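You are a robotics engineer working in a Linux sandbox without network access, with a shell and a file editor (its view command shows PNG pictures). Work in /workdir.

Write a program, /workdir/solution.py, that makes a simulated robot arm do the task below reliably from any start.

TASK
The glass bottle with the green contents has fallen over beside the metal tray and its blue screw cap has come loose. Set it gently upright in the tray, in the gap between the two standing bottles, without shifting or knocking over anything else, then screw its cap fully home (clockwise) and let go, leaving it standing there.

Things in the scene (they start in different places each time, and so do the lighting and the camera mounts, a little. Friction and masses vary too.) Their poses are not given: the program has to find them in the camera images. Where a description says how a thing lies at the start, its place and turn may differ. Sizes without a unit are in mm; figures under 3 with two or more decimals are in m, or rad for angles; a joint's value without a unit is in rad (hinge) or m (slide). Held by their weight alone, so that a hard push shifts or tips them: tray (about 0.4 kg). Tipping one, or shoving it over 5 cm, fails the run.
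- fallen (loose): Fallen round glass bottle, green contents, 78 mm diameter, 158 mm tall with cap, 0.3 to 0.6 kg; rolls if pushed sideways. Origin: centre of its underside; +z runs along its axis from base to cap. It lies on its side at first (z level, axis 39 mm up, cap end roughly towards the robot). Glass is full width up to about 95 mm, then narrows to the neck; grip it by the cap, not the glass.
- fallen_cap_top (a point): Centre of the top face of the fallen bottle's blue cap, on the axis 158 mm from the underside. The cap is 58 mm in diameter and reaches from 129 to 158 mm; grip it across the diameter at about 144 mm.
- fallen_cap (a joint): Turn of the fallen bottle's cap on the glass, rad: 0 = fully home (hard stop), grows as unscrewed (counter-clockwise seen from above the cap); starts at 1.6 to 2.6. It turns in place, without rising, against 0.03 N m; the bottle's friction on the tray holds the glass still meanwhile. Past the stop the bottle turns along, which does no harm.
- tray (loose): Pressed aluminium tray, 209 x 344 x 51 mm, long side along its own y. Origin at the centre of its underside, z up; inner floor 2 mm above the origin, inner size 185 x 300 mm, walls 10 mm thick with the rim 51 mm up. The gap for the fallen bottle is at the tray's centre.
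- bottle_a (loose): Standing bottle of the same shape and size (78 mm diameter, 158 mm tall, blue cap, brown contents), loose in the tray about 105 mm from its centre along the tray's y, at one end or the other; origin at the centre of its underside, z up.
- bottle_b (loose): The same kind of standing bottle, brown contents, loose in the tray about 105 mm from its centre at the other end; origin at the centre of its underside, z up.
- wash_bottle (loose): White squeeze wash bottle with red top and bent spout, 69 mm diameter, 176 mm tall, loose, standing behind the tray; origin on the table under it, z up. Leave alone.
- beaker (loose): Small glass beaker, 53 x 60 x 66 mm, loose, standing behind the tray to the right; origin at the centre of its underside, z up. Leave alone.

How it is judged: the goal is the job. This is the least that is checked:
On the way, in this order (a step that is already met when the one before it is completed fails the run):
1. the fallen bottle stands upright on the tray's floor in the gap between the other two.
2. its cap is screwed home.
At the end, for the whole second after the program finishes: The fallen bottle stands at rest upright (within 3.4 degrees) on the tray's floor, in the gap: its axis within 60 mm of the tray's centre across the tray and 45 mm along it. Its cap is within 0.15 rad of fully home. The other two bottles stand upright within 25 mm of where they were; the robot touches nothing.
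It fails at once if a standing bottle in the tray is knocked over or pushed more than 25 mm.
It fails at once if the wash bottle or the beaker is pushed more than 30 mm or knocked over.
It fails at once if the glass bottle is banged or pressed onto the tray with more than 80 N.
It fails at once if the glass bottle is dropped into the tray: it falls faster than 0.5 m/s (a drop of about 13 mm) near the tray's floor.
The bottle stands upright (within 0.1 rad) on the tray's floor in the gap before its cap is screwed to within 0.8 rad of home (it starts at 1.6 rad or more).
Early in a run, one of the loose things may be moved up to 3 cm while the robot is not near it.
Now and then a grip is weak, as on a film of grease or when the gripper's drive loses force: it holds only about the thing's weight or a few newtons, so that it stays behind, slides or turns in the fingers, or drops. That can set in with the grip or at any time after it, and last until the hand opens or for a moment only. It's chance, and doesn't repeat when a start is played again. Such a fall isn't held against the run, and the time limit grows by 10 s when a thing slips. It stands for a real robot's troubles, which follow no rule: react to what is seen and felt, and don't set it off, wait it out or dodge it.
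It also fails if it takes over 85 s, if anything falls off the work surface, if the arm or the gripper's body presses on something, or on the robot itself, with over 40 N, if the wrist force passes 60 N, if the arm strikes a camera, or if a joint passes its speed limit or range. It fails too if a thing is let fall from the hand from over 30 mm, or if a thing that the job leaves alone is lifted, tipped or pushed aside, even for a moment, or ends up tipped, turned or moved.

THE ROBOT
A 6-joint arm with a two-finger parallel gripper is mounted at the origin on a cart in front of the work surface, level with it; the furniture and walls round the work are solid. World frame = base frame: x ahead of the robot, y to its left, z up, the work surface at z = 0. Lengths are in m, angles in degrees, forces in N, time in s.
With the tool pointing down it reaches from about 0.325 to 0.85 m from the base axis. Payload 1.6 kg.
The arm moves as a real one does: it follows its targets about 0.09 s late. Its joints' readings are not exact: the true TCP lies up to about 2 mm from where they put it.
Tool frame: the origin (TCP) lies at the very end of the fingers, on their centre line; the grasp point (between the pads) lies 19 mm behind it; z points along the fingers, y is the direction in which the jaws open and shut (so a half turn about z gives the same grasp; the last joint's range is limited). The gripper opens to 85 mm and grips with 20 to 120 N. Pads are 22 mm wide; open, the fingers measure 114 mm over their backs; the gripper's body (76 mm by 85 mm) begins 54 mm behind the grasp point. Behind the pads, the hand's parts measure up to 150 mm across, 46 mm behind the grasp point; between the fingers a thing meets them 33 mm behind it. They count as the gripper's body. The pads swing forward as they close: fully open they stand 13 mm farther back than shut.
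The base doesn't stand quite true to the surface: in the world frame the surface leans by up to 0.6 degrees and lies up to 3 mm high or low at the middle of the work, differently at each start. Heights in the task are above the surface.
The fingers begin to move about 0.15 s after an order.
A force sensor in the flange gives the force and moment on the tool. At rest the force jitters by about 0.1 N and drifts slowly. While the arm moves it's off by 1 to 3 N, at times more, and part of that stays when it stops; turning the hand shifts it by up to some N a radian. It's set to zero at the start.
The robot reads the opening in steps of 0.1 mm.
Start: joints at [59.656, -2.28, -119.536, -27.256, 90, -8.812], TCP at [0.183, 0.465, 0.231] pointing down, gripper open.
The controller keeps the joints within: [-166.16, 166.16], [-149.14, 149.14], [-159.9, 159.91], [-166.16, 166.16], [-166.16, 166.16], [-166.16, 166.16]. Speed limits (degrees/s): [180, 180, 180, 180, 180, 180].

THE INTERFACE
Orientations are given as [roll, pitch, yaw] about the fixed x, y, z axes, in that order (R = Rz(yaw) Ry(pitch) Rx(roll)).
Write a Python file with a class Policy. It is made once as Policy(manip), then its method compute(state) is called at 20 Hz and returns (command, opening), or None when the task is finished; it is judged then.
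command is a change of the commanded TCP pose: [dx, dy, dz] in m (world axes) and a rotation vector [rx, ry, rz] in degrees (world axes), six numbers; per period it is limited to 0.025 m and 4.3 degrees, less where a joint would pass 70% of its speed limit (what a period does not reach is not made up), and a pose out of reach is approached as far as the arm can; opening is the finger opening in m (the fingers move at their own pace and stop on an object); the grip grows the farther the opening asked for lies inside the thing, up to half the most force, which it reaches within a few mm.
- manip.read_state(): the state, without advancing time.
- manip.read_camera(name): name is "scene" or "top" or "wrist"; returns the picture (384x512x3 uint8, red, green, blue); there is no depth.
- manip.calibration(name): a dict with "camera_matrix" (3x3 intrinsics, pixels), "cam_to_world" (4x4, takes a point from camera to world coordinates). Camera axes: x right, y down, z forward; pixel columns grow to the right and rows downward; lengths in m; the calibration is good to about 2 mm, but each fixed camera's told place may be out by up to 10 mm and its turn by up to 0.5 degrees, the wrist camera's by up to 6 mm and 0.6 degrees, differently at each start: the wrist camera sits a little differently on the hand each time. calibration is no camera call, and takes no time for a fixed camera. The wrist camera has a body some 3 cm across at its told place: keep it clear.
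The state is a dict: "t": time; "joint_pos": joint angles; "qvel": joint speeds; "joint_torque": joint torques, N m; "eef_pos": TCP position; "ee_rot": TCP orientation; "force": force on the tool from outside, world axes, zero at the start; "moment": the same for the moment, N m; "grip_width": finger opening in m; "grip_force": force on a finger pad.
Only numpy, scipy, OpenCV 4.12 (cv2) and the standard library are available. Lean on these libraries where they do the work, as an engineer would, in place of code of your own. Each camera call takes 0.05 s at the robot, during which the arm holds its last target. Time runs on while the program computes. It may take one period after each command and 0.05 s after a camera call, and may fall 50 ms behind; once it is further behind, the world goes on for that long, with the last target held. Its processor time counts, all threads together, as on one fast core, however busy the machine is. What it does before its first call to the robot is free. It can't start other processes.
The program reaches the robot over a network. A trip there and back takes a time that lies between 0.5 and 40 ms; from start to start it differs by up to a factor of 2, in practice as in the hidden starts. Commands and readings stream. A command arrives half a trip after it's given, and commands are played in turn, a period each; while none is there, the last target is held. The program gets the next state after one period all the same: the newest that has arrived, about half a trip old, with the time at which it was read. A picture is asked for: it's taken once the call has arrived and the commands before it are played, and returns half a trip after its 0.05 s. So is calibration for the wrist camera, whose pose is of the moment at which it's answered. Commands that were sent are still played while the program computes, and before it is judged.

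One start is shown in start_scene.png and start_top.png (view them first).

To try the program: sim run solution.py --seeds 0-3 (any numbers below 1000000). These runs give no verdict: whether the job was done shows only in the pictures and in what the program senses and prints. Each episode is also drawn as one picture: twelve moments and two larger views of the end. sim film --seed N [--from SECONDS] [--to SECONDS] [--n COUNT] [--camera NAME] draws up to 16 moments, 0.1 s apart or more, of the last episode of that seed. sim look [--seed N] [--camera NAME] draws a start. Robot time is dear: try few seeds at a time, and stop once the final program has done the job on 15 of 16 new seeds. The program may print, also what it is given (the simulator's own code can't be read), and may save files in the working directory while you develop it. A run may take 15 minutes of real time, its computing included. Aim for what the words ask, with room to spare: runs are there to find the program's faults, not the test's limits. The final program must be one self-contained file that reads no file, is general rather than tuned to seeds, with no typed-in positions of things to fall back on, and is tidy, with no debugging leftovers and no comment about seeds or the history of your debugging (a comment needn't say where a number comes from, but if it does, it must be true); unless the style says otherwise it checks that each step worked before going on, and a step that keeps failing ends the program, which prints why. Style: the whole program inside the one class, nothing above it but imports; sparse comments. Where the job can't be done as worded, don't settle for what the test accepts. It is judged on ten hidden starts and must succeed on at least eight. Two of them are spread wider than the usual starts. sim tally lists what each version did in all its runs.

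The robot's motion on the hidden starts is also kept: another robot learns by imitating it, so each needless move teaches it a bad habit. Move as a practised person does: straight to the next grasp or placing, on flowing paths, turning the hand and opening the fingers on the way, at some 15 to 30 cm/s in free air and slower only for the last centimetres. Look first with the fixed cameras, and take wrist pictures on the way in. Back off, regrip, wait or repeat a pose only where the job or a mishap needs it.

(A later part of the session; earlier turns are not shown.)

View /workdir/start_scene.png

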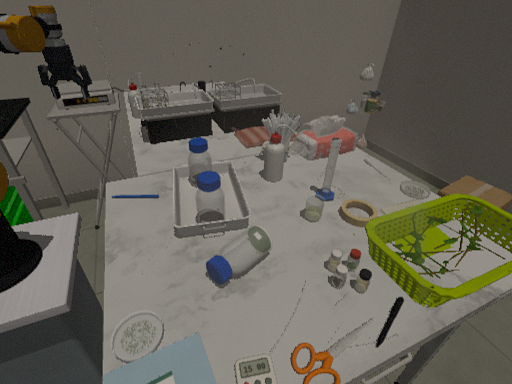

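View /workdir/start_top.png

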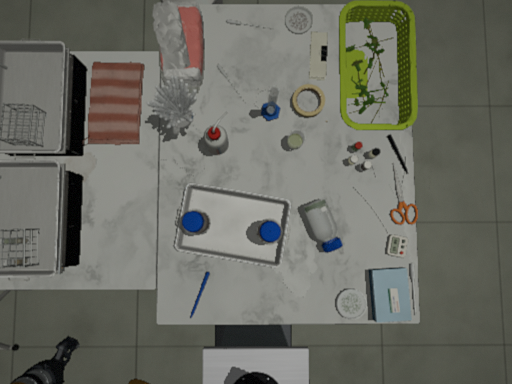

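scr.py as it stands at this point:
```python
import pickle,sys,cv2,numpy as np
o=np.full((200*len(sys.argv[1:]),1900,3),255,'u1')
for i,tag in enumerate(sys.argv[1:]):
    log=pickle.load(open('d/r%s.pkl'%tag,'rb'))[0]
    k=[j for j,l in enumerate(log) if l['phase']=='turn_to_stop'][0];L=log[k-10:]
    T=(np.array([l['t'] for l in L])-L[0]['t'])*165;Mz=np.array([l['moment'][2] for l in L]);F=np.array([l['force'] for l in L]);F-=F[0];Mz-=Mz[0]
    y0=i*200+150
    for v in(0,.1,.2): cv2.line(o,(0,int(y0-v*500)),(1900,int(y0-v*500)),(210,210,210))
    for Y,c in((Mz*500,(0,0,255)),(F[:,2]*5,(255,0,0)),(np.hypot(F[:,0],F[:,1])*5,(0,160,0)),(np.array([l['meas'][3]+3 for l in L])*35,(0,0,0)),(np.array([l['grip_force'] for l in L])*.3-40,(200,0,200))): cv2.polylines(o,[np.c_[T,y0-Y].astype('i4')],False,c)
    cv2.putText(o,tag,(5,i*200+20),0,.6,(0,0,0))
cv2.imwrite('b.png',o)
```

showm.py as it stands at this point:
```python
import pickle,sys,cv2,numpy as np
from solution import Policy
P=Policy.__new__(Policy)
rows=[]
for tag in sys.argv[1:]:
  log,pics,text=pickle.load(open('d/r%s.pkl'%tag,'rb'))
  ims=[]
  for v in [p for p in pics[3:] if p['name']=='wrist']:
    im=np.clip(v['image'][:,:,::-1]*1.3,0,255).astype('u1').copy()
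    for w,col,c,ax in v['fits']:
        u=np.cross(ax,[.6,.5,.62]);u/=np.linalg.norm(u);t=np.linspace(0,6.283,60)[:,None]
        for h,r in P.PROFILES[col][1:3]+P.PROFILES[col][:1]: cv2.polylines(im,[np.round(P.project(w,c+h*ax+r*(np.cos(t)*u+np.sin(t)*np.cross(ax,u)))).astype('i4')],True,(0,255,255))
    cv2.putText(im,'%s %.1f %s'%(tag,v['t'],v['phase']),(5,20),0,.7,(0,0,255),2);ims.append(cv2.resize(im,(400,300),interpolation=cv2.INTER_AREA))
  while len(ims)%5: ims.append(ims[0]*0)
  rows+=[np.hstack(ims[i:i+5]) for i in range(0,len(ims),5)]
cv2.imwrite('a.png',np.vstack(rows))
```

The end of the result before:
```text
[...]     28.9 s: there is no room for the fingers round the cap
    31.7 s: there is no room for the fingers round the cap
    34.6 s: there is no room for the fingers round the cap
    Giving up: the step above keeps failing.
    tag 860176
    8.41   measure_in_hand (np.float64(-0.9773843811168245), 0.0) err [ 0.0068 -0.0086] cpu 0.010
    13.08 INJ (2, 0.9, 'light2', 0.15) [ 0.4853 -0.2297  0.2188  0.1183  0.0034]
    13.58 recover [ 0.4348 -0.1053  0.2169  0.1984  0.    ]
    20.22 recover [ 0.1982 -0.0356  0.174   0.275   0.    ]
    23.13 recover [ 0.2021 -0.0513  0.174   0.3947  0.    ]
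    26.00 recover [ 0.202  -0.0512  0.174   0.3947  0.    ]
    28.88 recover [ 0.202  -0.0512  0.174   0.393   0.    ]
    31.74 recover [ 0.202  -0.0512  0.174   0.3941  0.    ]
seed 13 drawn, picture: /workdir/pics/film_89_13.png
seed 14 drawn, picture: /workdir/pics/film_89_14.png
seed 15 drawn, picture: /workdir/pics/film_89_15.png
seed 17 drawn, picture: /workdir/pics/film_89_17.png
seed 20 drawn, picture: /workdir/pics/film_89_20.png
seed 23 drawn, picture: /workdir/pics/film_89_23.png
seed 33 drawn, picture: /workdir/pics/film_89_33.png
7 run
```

```bash
cd /workdir; python3 - <<'E'
import cv2,numpy as np,pickle
o=[cv2.resize(cv2.imread('pics/film_89_%d.png'%k),None,fx=.8,fy=.8,interpolation=cv2.INTER_AREA) for k in(20,17,14,33)]
cv2.imwrite('a.png',np.vstack([np.hstack(o[:2]),np.hstack(o[2:])]))
for t in('613238','514013','860176','823609'):
  text=pickle.load(open('d/r%s.pkl'%t,'rb'))[2]; print(t,'\n'.join(l[:170] for l in text[text.index('INJ'):].split('\n')[:24 if t=='613238' else 13]))
E
python3 scr.py 613238
```

View /workdir/a.png

```text
613238 INJ (2, 'screw', 'light', 9) [0.5654 0.1137 0.1468 0.3521 0.0081]
19.52 release [ 0.5652  0.1121  0.137  -2.6391  0.    ]
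22.17 grip_from_above [0.5652 0.1121 0.142  0.3458 0.    ]
22.37   measure_standing [0.5557 0.1213 0.1493] err [-0.     -0.0106] cpu 0.014
22.96 close [0.5557 0.1213 0.1493 0.3458 0.    ]
23.11   review_tray None err [-0.     -0.0106] cpu 0.007
23.40 turn_to_stop [0.5557 0.1213 0.1493 0.3458 0.    ]
26.45 release [ 0.5557  0.1213  0.1471 -2.6442  0.    ]
29.15 grip_from_above [0.5557 0.1213 0.1493 0.3649 0.    ]
29.35   measure_standing [0.5783 0.1431 0.1442] err [-0.     -0.0106] cpu 0.015
30.19 close [0.5783 0.1431 0.1442 0.3649 0.    ]
30.34   review_tray None err [-0.     -0.0106] cpu 0.033
30.64 turn_to_stop [0.5783 0.1431 0.1442 0.3649 0.    ]
31.99 release [ 0.5783  0.1431  0.1431 -0.6701  0.    ]
32.34 leave [ 0.5783  0.1431  0.1431 -0.6701  0.    ]
33.34   measure_standing [0.5791 0.1456 0.1446] err [-0.     -0.0106] cpu 0.011
33.34 recover [ 0.5783  0.1431  0.2231 -0.6701  0.    ]
33.89 release [ 0.5783  0.1431  0.2231 -0.6701  0.    ]
34.74   find_bottle (array([0.578 , 0.1471, 0.1435]), None) err [-0.     -0.0106] cpu 0.008
35.03   find_bottle (array([0.578 , 0.1472, 0.1435]), None) err [-0.     -0.0106] cpu 0.005
35.03 reach_standing [ 0.5783  0.1431  0.28   -0.6701  0.17  ]
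36.48   measure_standing [0.5782 0.145  0.1451] err [-0.     -0.0106] cpu 0.013
37.62 grip_from_above [0.5782 0.145  0.1451 0.3993 0.    ]
37.77 recover [0.5827 0.1472 0.1667 0.4008 0.0259]
514013 INJ (2, 'rim0', 'drop', 0) [ 0.4823 -0.1253  0.2229  0.4402  0.0054]
14.00 recover [ 0.5187 -0.0212  0.2204  0.4408  0.    ]
14.45 release [ 0.5187 -0.0212  0.2204  0.4408  0.    ]
15.60   find_bottle (array([ 0.3122, -0.0733,  0.039 ]), array([ 0.44  , -0.0765,  0.039 ])) err [-0.0019  0.0151] cpu 0.018
16.05   find_bottle (array([ 0.3122, -0.0733,  0.039 ]), array([ 0.4399, -0.0757,  0.039 ])) err [-0.0019  0.0151] cpu 0.021
16.05 reach_lying [ 0.5187 -0.0212  0.28    0.4408  0.17  ]
16.05   plan_lying {'side': 1, 'tilt': 0.0, 'room': -1.0} err [-0.0019  0.0151] cpu 0.004
17.60   measure_lying (array([ 0.3085, -0.0694,  0.039 ]), np.float64(-0.023107650200330437)) err [-0.0019  0.0151] cpu 0.022
17.60   review_tray None err [-0.0019  0.0151] cpu 0.005
17.60   plan_lying {'side': 1, 'tilt': 0.0, 'room': -1.0} err [-0.0019  0.0151] cpu 0.004
17.60 recover [ 0.3122 -0.0733  0.174  -0.0185  0.    ]
18.21 release [ 0.3122 -0.0733  0.174  -0.0185  0.    ]
19.31   find_bottle (array([ 0.306 , -0.0694,  0.039 ]), array([ 0.4352, -0.0718,  0.039 ])) err [-0.0019  0.0151] cpu 0.003
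860176 INJ (2, 0.9, 'light2', 0.15) [ 0.4853 -0.2297  0.2188  0.1183  0.0034]
13.58 recover [ 0.4348 -0.1053  0.2169  0.1984  0.    ]
14.03 release [ 0.4348 -0.1053  0.2169  0.1984  0.    ]
15.23   find_bottle (array([ 0.2404, -0.1192,  0.039 ]), array([ 0.3566, -0.0671,  0.039 ])) err [ 0.0068 -0.0086] cpu 0.025
15.70   find_bottle (array([ 0.2308, -0.0963,  0.039 ]), array([ 0.3465, -0.044 ,  0.039 ])) err [ 0.0068 -0.0086] cpu 0.021
16.18   find_bottle (array([ 0.2222, -0.0756,  0.039 ]), array([ 0.338 , -0.0251,  0.039 ])) err [ 0.0068 -0.0086] cpu 0.024
16.65   find_bottle (array([ 0.2159, -0.0607,  0.039 ]), array([ 0.3322, -0.015 ,  0.039 ])) err [ 0.0068 -0.0086] cpu 0.022
17.12   find_bottle (array([ 0.2111, -0.0486,  0.039 ]), array([ 0.3288, -0.0014,  0.039 ])) err [ 0.0068 -0.0086] cpu 0.022
17.58   find_bottle (array([ 0.1966, -0.0337,  0.039 ]), array([0.3199, 0.0002, 0.039 ])) err [ 0.0068 -0.0086] cpu 0.015
17.97   find_bottle (array([ 0.2105, -0.0473,  0.039 ]), array([0.3274, 0.0002, 0.039 ])) err [ 0.0068 -0.0086] cpu 0.021
18.43   find_bottle (array([ 0.1982, -0.0356,  0.039 ]), array([ 0.3211, -0.0009,  0.039 ])) err [ 0.0068 -0.0086] cpu 0.015
18.82 reach_lying [ 0.4348 -0.1053  0.28    0.1984  0.17  ]
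18.82   plan_lying {'side': 1, 'tilt': 0.0, 'room': -1.0} err [ 0.0068 -0.0086] cpu 0.004
823609 INJ (2, 'rim', 'drop', 0) [0.4819 0.0181 0.2195 0.2461 0.0023]
14.42 recover [0.5404 0.0883 0.2185 0.281  0.    ]
14.87 release [0.5404 0.0883 0.2185 0.281  0.    ]
15.97   find_bottle (array([0.6849, 0.0647, 0.039 ]), array([0.5551, 0.0763, 0.039 ])) err [-0.001  -0.0016] cpu 0.006
16.24   find_bottle (array([0.6847, 0.0633, 0.039 ]), array([0.5549, 0.075 , 0.039 ])) err [-0.001  -0.0016] cpu 0.007
16.24 reach_lying [0.5404 0.0883 0.28   0.281  0.17  ]
16.24   plan_lying {'side': -1, 'tilt': 0.0, 'room': np.float64(0.0039894661444062045)} err [-0.001  -0.0016] cpu 0.007
17.37   measure_lying (array([0.6815, 0.0652, 0.039 ]), np.float64(3.0374905943769472)) err [-0.001  -0.0016] cpu 0.017
17.37   review_tray None err [-0.001  -0.0016] cpu 0.004
17.37   plan_lying {'side': -1, 'tilt': 0.0, 'room': np.float64(0.007961204524253624)} err [-0.001  -0.0016] cpu 0.007
18.47   measure_lying (array([0.6816, 0.065 , 0.039 ]), np.float64(3.0445083962992343)) err [-0.001  -0.0016] cpu 0.015
19.49 close [ 0.6816  0.065   0.039  -0.1041 -0.    ]
19.64   review_tray None err [-0.001  -0.0016] cpu 0.004
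```

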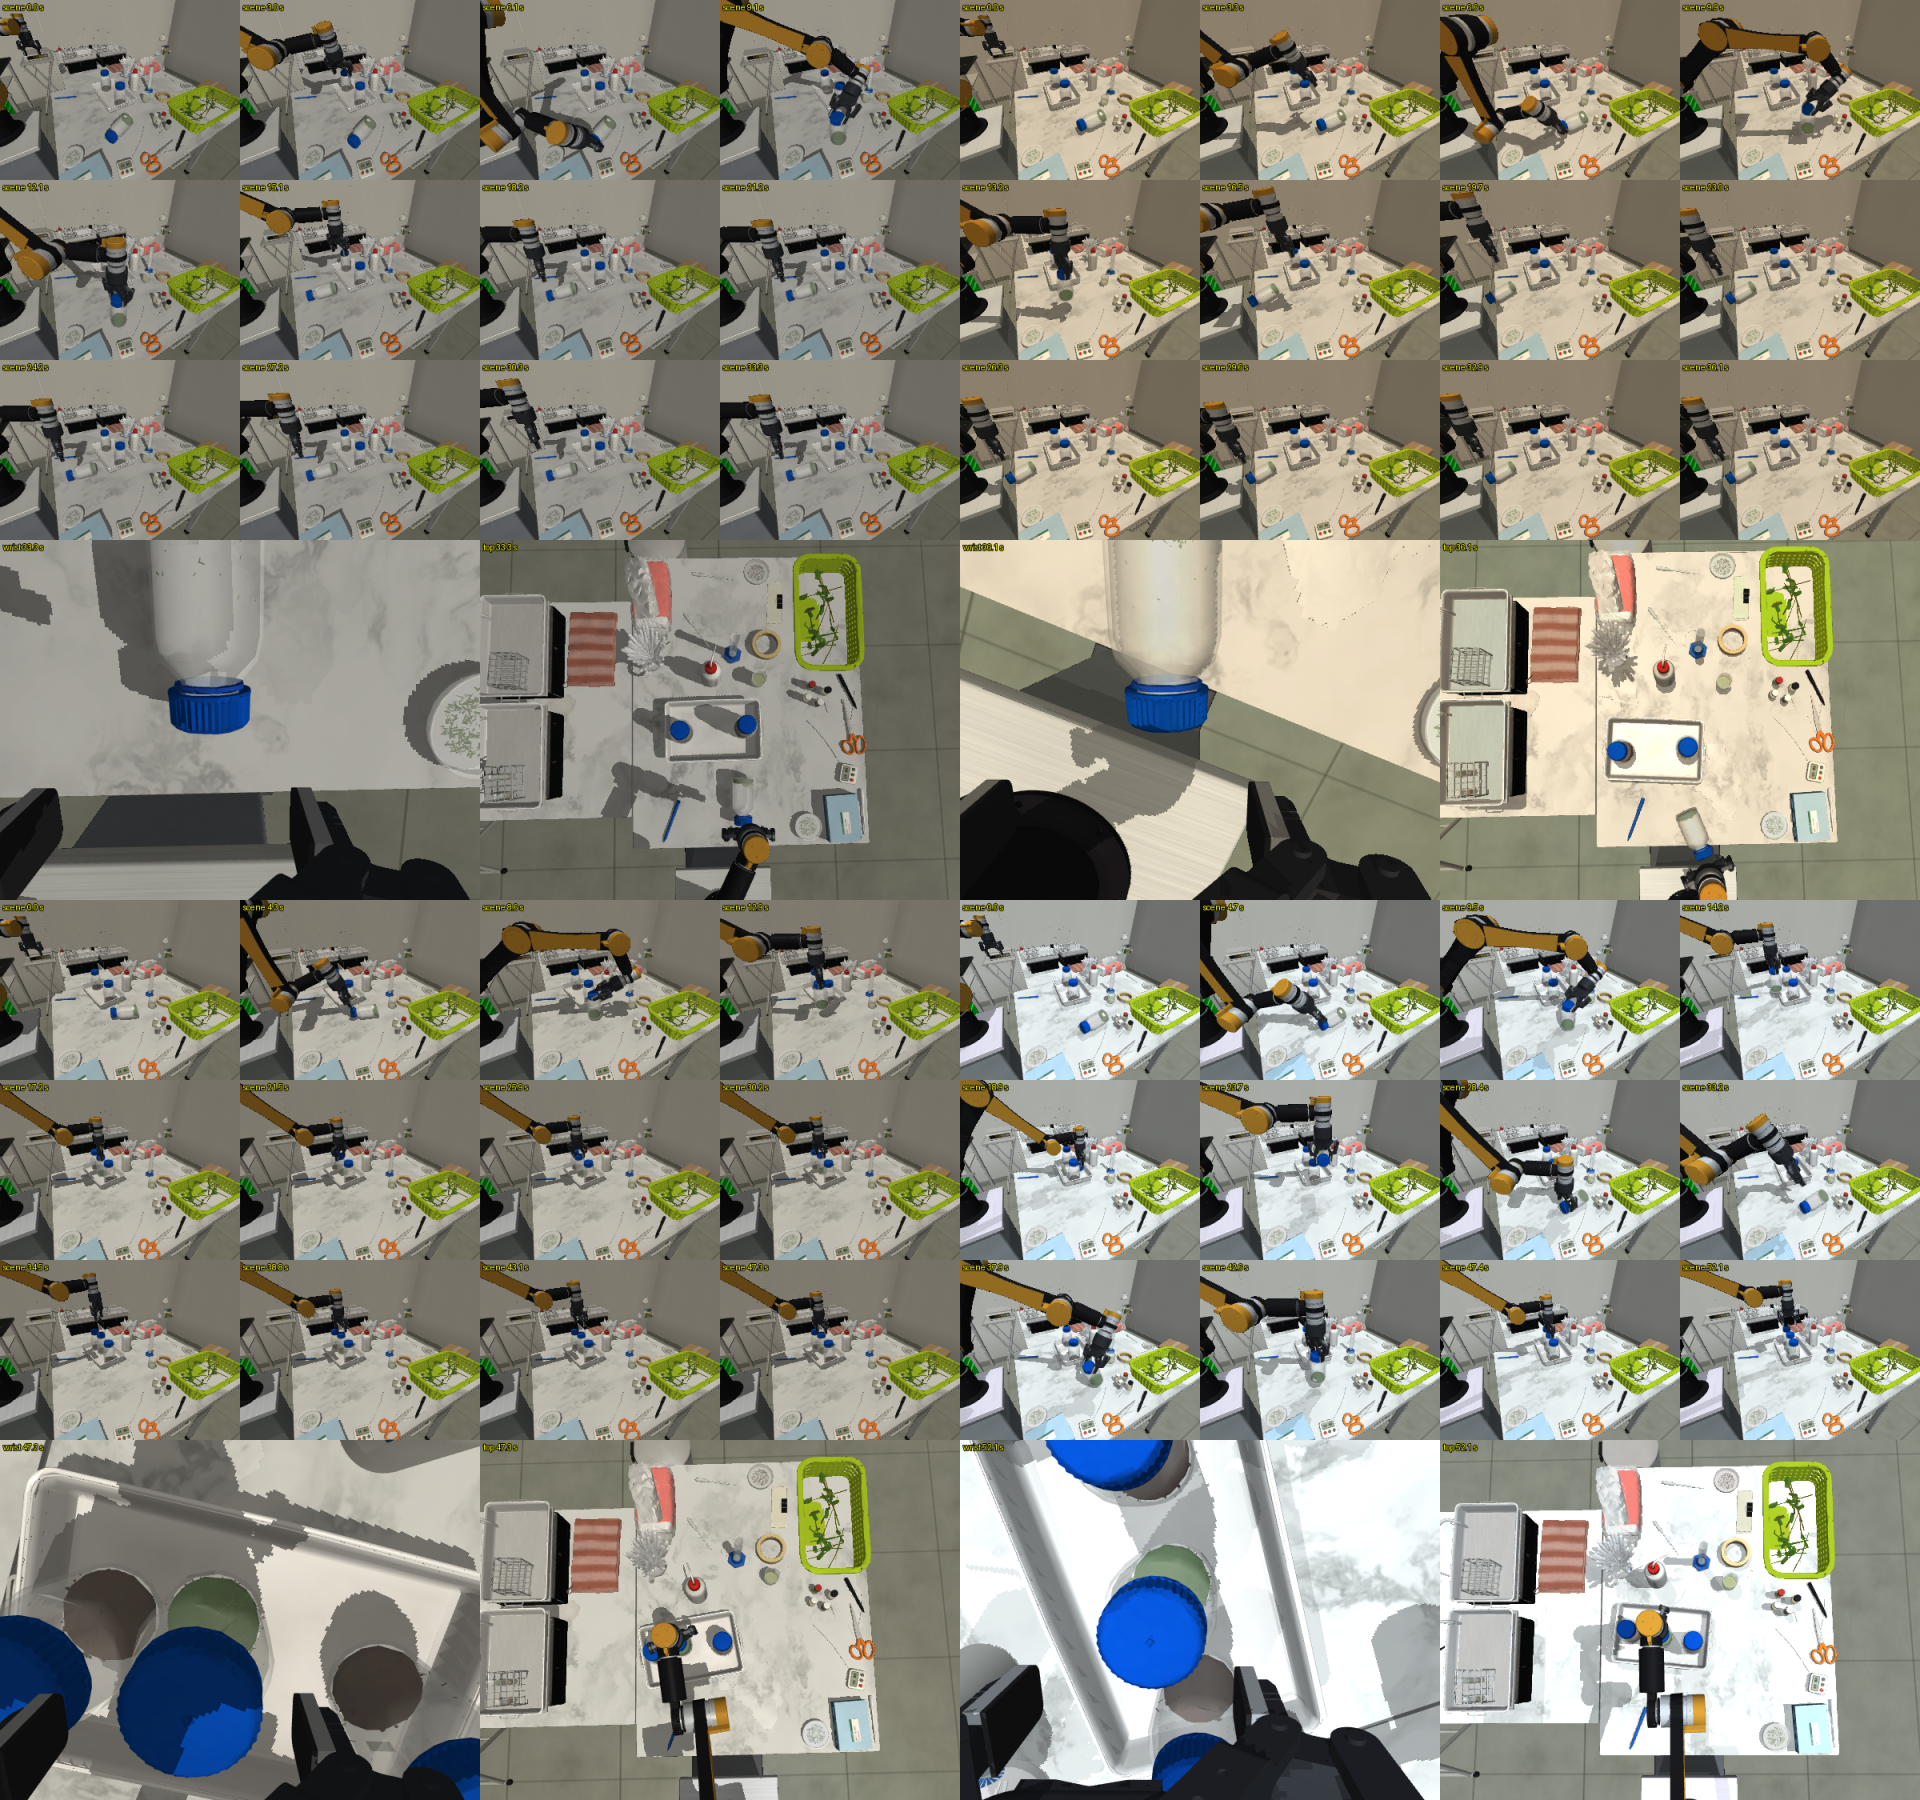

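```bash
cd /workdir; sim film --seed 14 --from 16.3 --to 29.8 --n 16 --camera wrist; python3 showm.py 613238; python3 show.py 613238 22.9 27 | awk 'NR%3==0'; python3 showm.py 613238; python3 scr.py 613238; python3 -c "
import cv2,numpy as np,glob,os
f=max(glob.glob('pics/part*'),key=os.path.getmtime)
p=lambda x:np.pad(x,((0,0),(0,2000-x.shape[1]),(0,0)))
cv2.imwrite('a.png',np.vstack([p(cv2.imread('a.png')[300:600]),p(cv2.imread('b.png')),p(cv2.imread(f))]))"
```

View /workdir/a.png

```text
picture: /workdir/pics/part_3_14.png
23.01 close z 0.1492 0.1498 yaw 0.345 [ 0.384  0.974 -0.391] [ 0.091  0.004 -0.019] 0.0740 0.3
23.25 close z 0.1493 0.1523 yaw 0.348 [-0.465  1.673  1.195] [0.286 0.082 0.006] 0.0611 0.7
23.40 turn_to_stop z 0.1493 0.1529 yaw 0.348 [-0.839  2.967  4.885] [0.715 0.232 0.009] 0.0571 62.5
23.55 turn_to_stop z 0.1493 0.1529 yaw 0.347 [-0.587  3.182  4.882] [0.703 0.228 0.013] 0.0571 62.5
23.70 turn_to_stop z 0.1492 0.1529 yaw 0.316 [0.08  2.755 3.999] [0.574 0.091 0.033] 0.0571 62.6
23.85 turn_to_stop z 0.1490 0.1529 yaw 0.200 [0.38  2.064 4.167] [ 0.284 -0.169  0.031] 0.0571 62.7
24.00 turn_to_stop z 0.1489 0.1530 yaw 0.034 [1.166 1.223 3.087] [ 0.089 -0.288  0.019] 0.0571 62.7
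24.15 turn_to_stop z 0.1487 0.1530 yaw -0.139 [0.304 1.514 2.693] [-0.014 -0.363  0.058] 0.0571 62.7
24.30 turn_to_stop z 0.1484 0.1530 yaw -0.311 [0.929 0.576 3.985] [ 0.029 -0.387  0.064] 0.0571 62.8
24.45 turn_to_stop z 0.1482 0.1530 yaw -0.484 [1.445 1.317 3.567] [-0.    -0.439  0.055] 0.0571 62.8
24.60 turn_to_stop z 0.1480 0.1530 yaw -0.657 [1.699 1.288 3.499] [-0.056 -0.47   0.049] 0.0571 62.8
24.75 turn_to_stop z 0.1479 0.1530 yaw -0.831 [2.342 1.201 4.145] [-0.136 -0.553  0.048] 0.0571 62.9
24.90 turn_to_stop z 0.1477 0.1529 yaw -1.004 [1.867 1.125 5.608] [-0.183 -0.398  0.085] 0.0571 62.8
25.05 turn_to_stop z 0.1475 0.1528 yaw -1.176 [2.59  0.886 6.103] [-0.219 -0.359  0.085] 0.0571 62.9
25.20 turn_to_stop z 0.1474 0.1528 yaw -1.349 [1.025 0.102 5.869] [-0.26  -0.259  0.075] 0.0571 62.9
25.35 turn_to_stop z 0.1473 0.1527 yaw -1.521 [ 1.494 -0.366  6.276] [-0.326 -0.117  0.078] 0.0571 62.8
25.50 turn_to_stop z 0.1472 0.1527 yaw -1.694 [ 0.589 -0.315  6.881] [-0.344  0.048  0.077] 0.0571 62.7
25.65 turn_to_stop z 0.1472 0.1527 yaw -1.866 [0.103 0.08  8.444] [-0.279  0.119  0.092] 0.0571 62.7
25.80 turn_to_stop z 0.1471 0.1526 yaw -2.039 [0.482 0.196 8.808] [-0.227  0.158  0.089] 0.0571 62.6
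25.95 turn_to_stop z 0.1471 0.1527 yaw -2.211 [0.851 0.153 8.457] [-0.207  0.149  0.072] 0.0571 62.7
26.10 turn_to_stop z 0.1471 0.1527 yaw -2.383 [ 0.844 -0.99   9.07 ] [-0.253  0.11   0.057] 0.0571 62.8
26.25 turn_to_stop z 0.1471 0.1527 yaw -2.539 [ 1.456 -0.62   8.906] [-0.324  0.085  0.084] 0.0571 62.9
26.40 turn_to_stop z 0.1471 0.1527 yaw -2.624 [ 1.186 -0.827  8.482] [-0.402 -0.046  0.063] 0.0571 63.0
26.55 release z 0.1471 0.1527 yaw -2.640 [ 0.959 -1.549  8.359] [-0.404 -0.072  0.029] 0.0571 63.1
26.70 release z 0.1471 0.1515 yaw -2.641 [ 1.258 -0.045 -1.19 ] [-0.095 -0.015  0.013] 0.0642 0.3
26.85 release+ z 0.1471 0.1504 yaw -2.643 [ 0.832 -0.572  1.426] [-0.315 -0.136  0.028] 0.0740 0.8
27.00 release+ z 0.1472 0.1499 yaw -2.638 [ 0.878 -0.948  1.444] [-0.271 -0.124 -0.002] 0.0740 0.8
```

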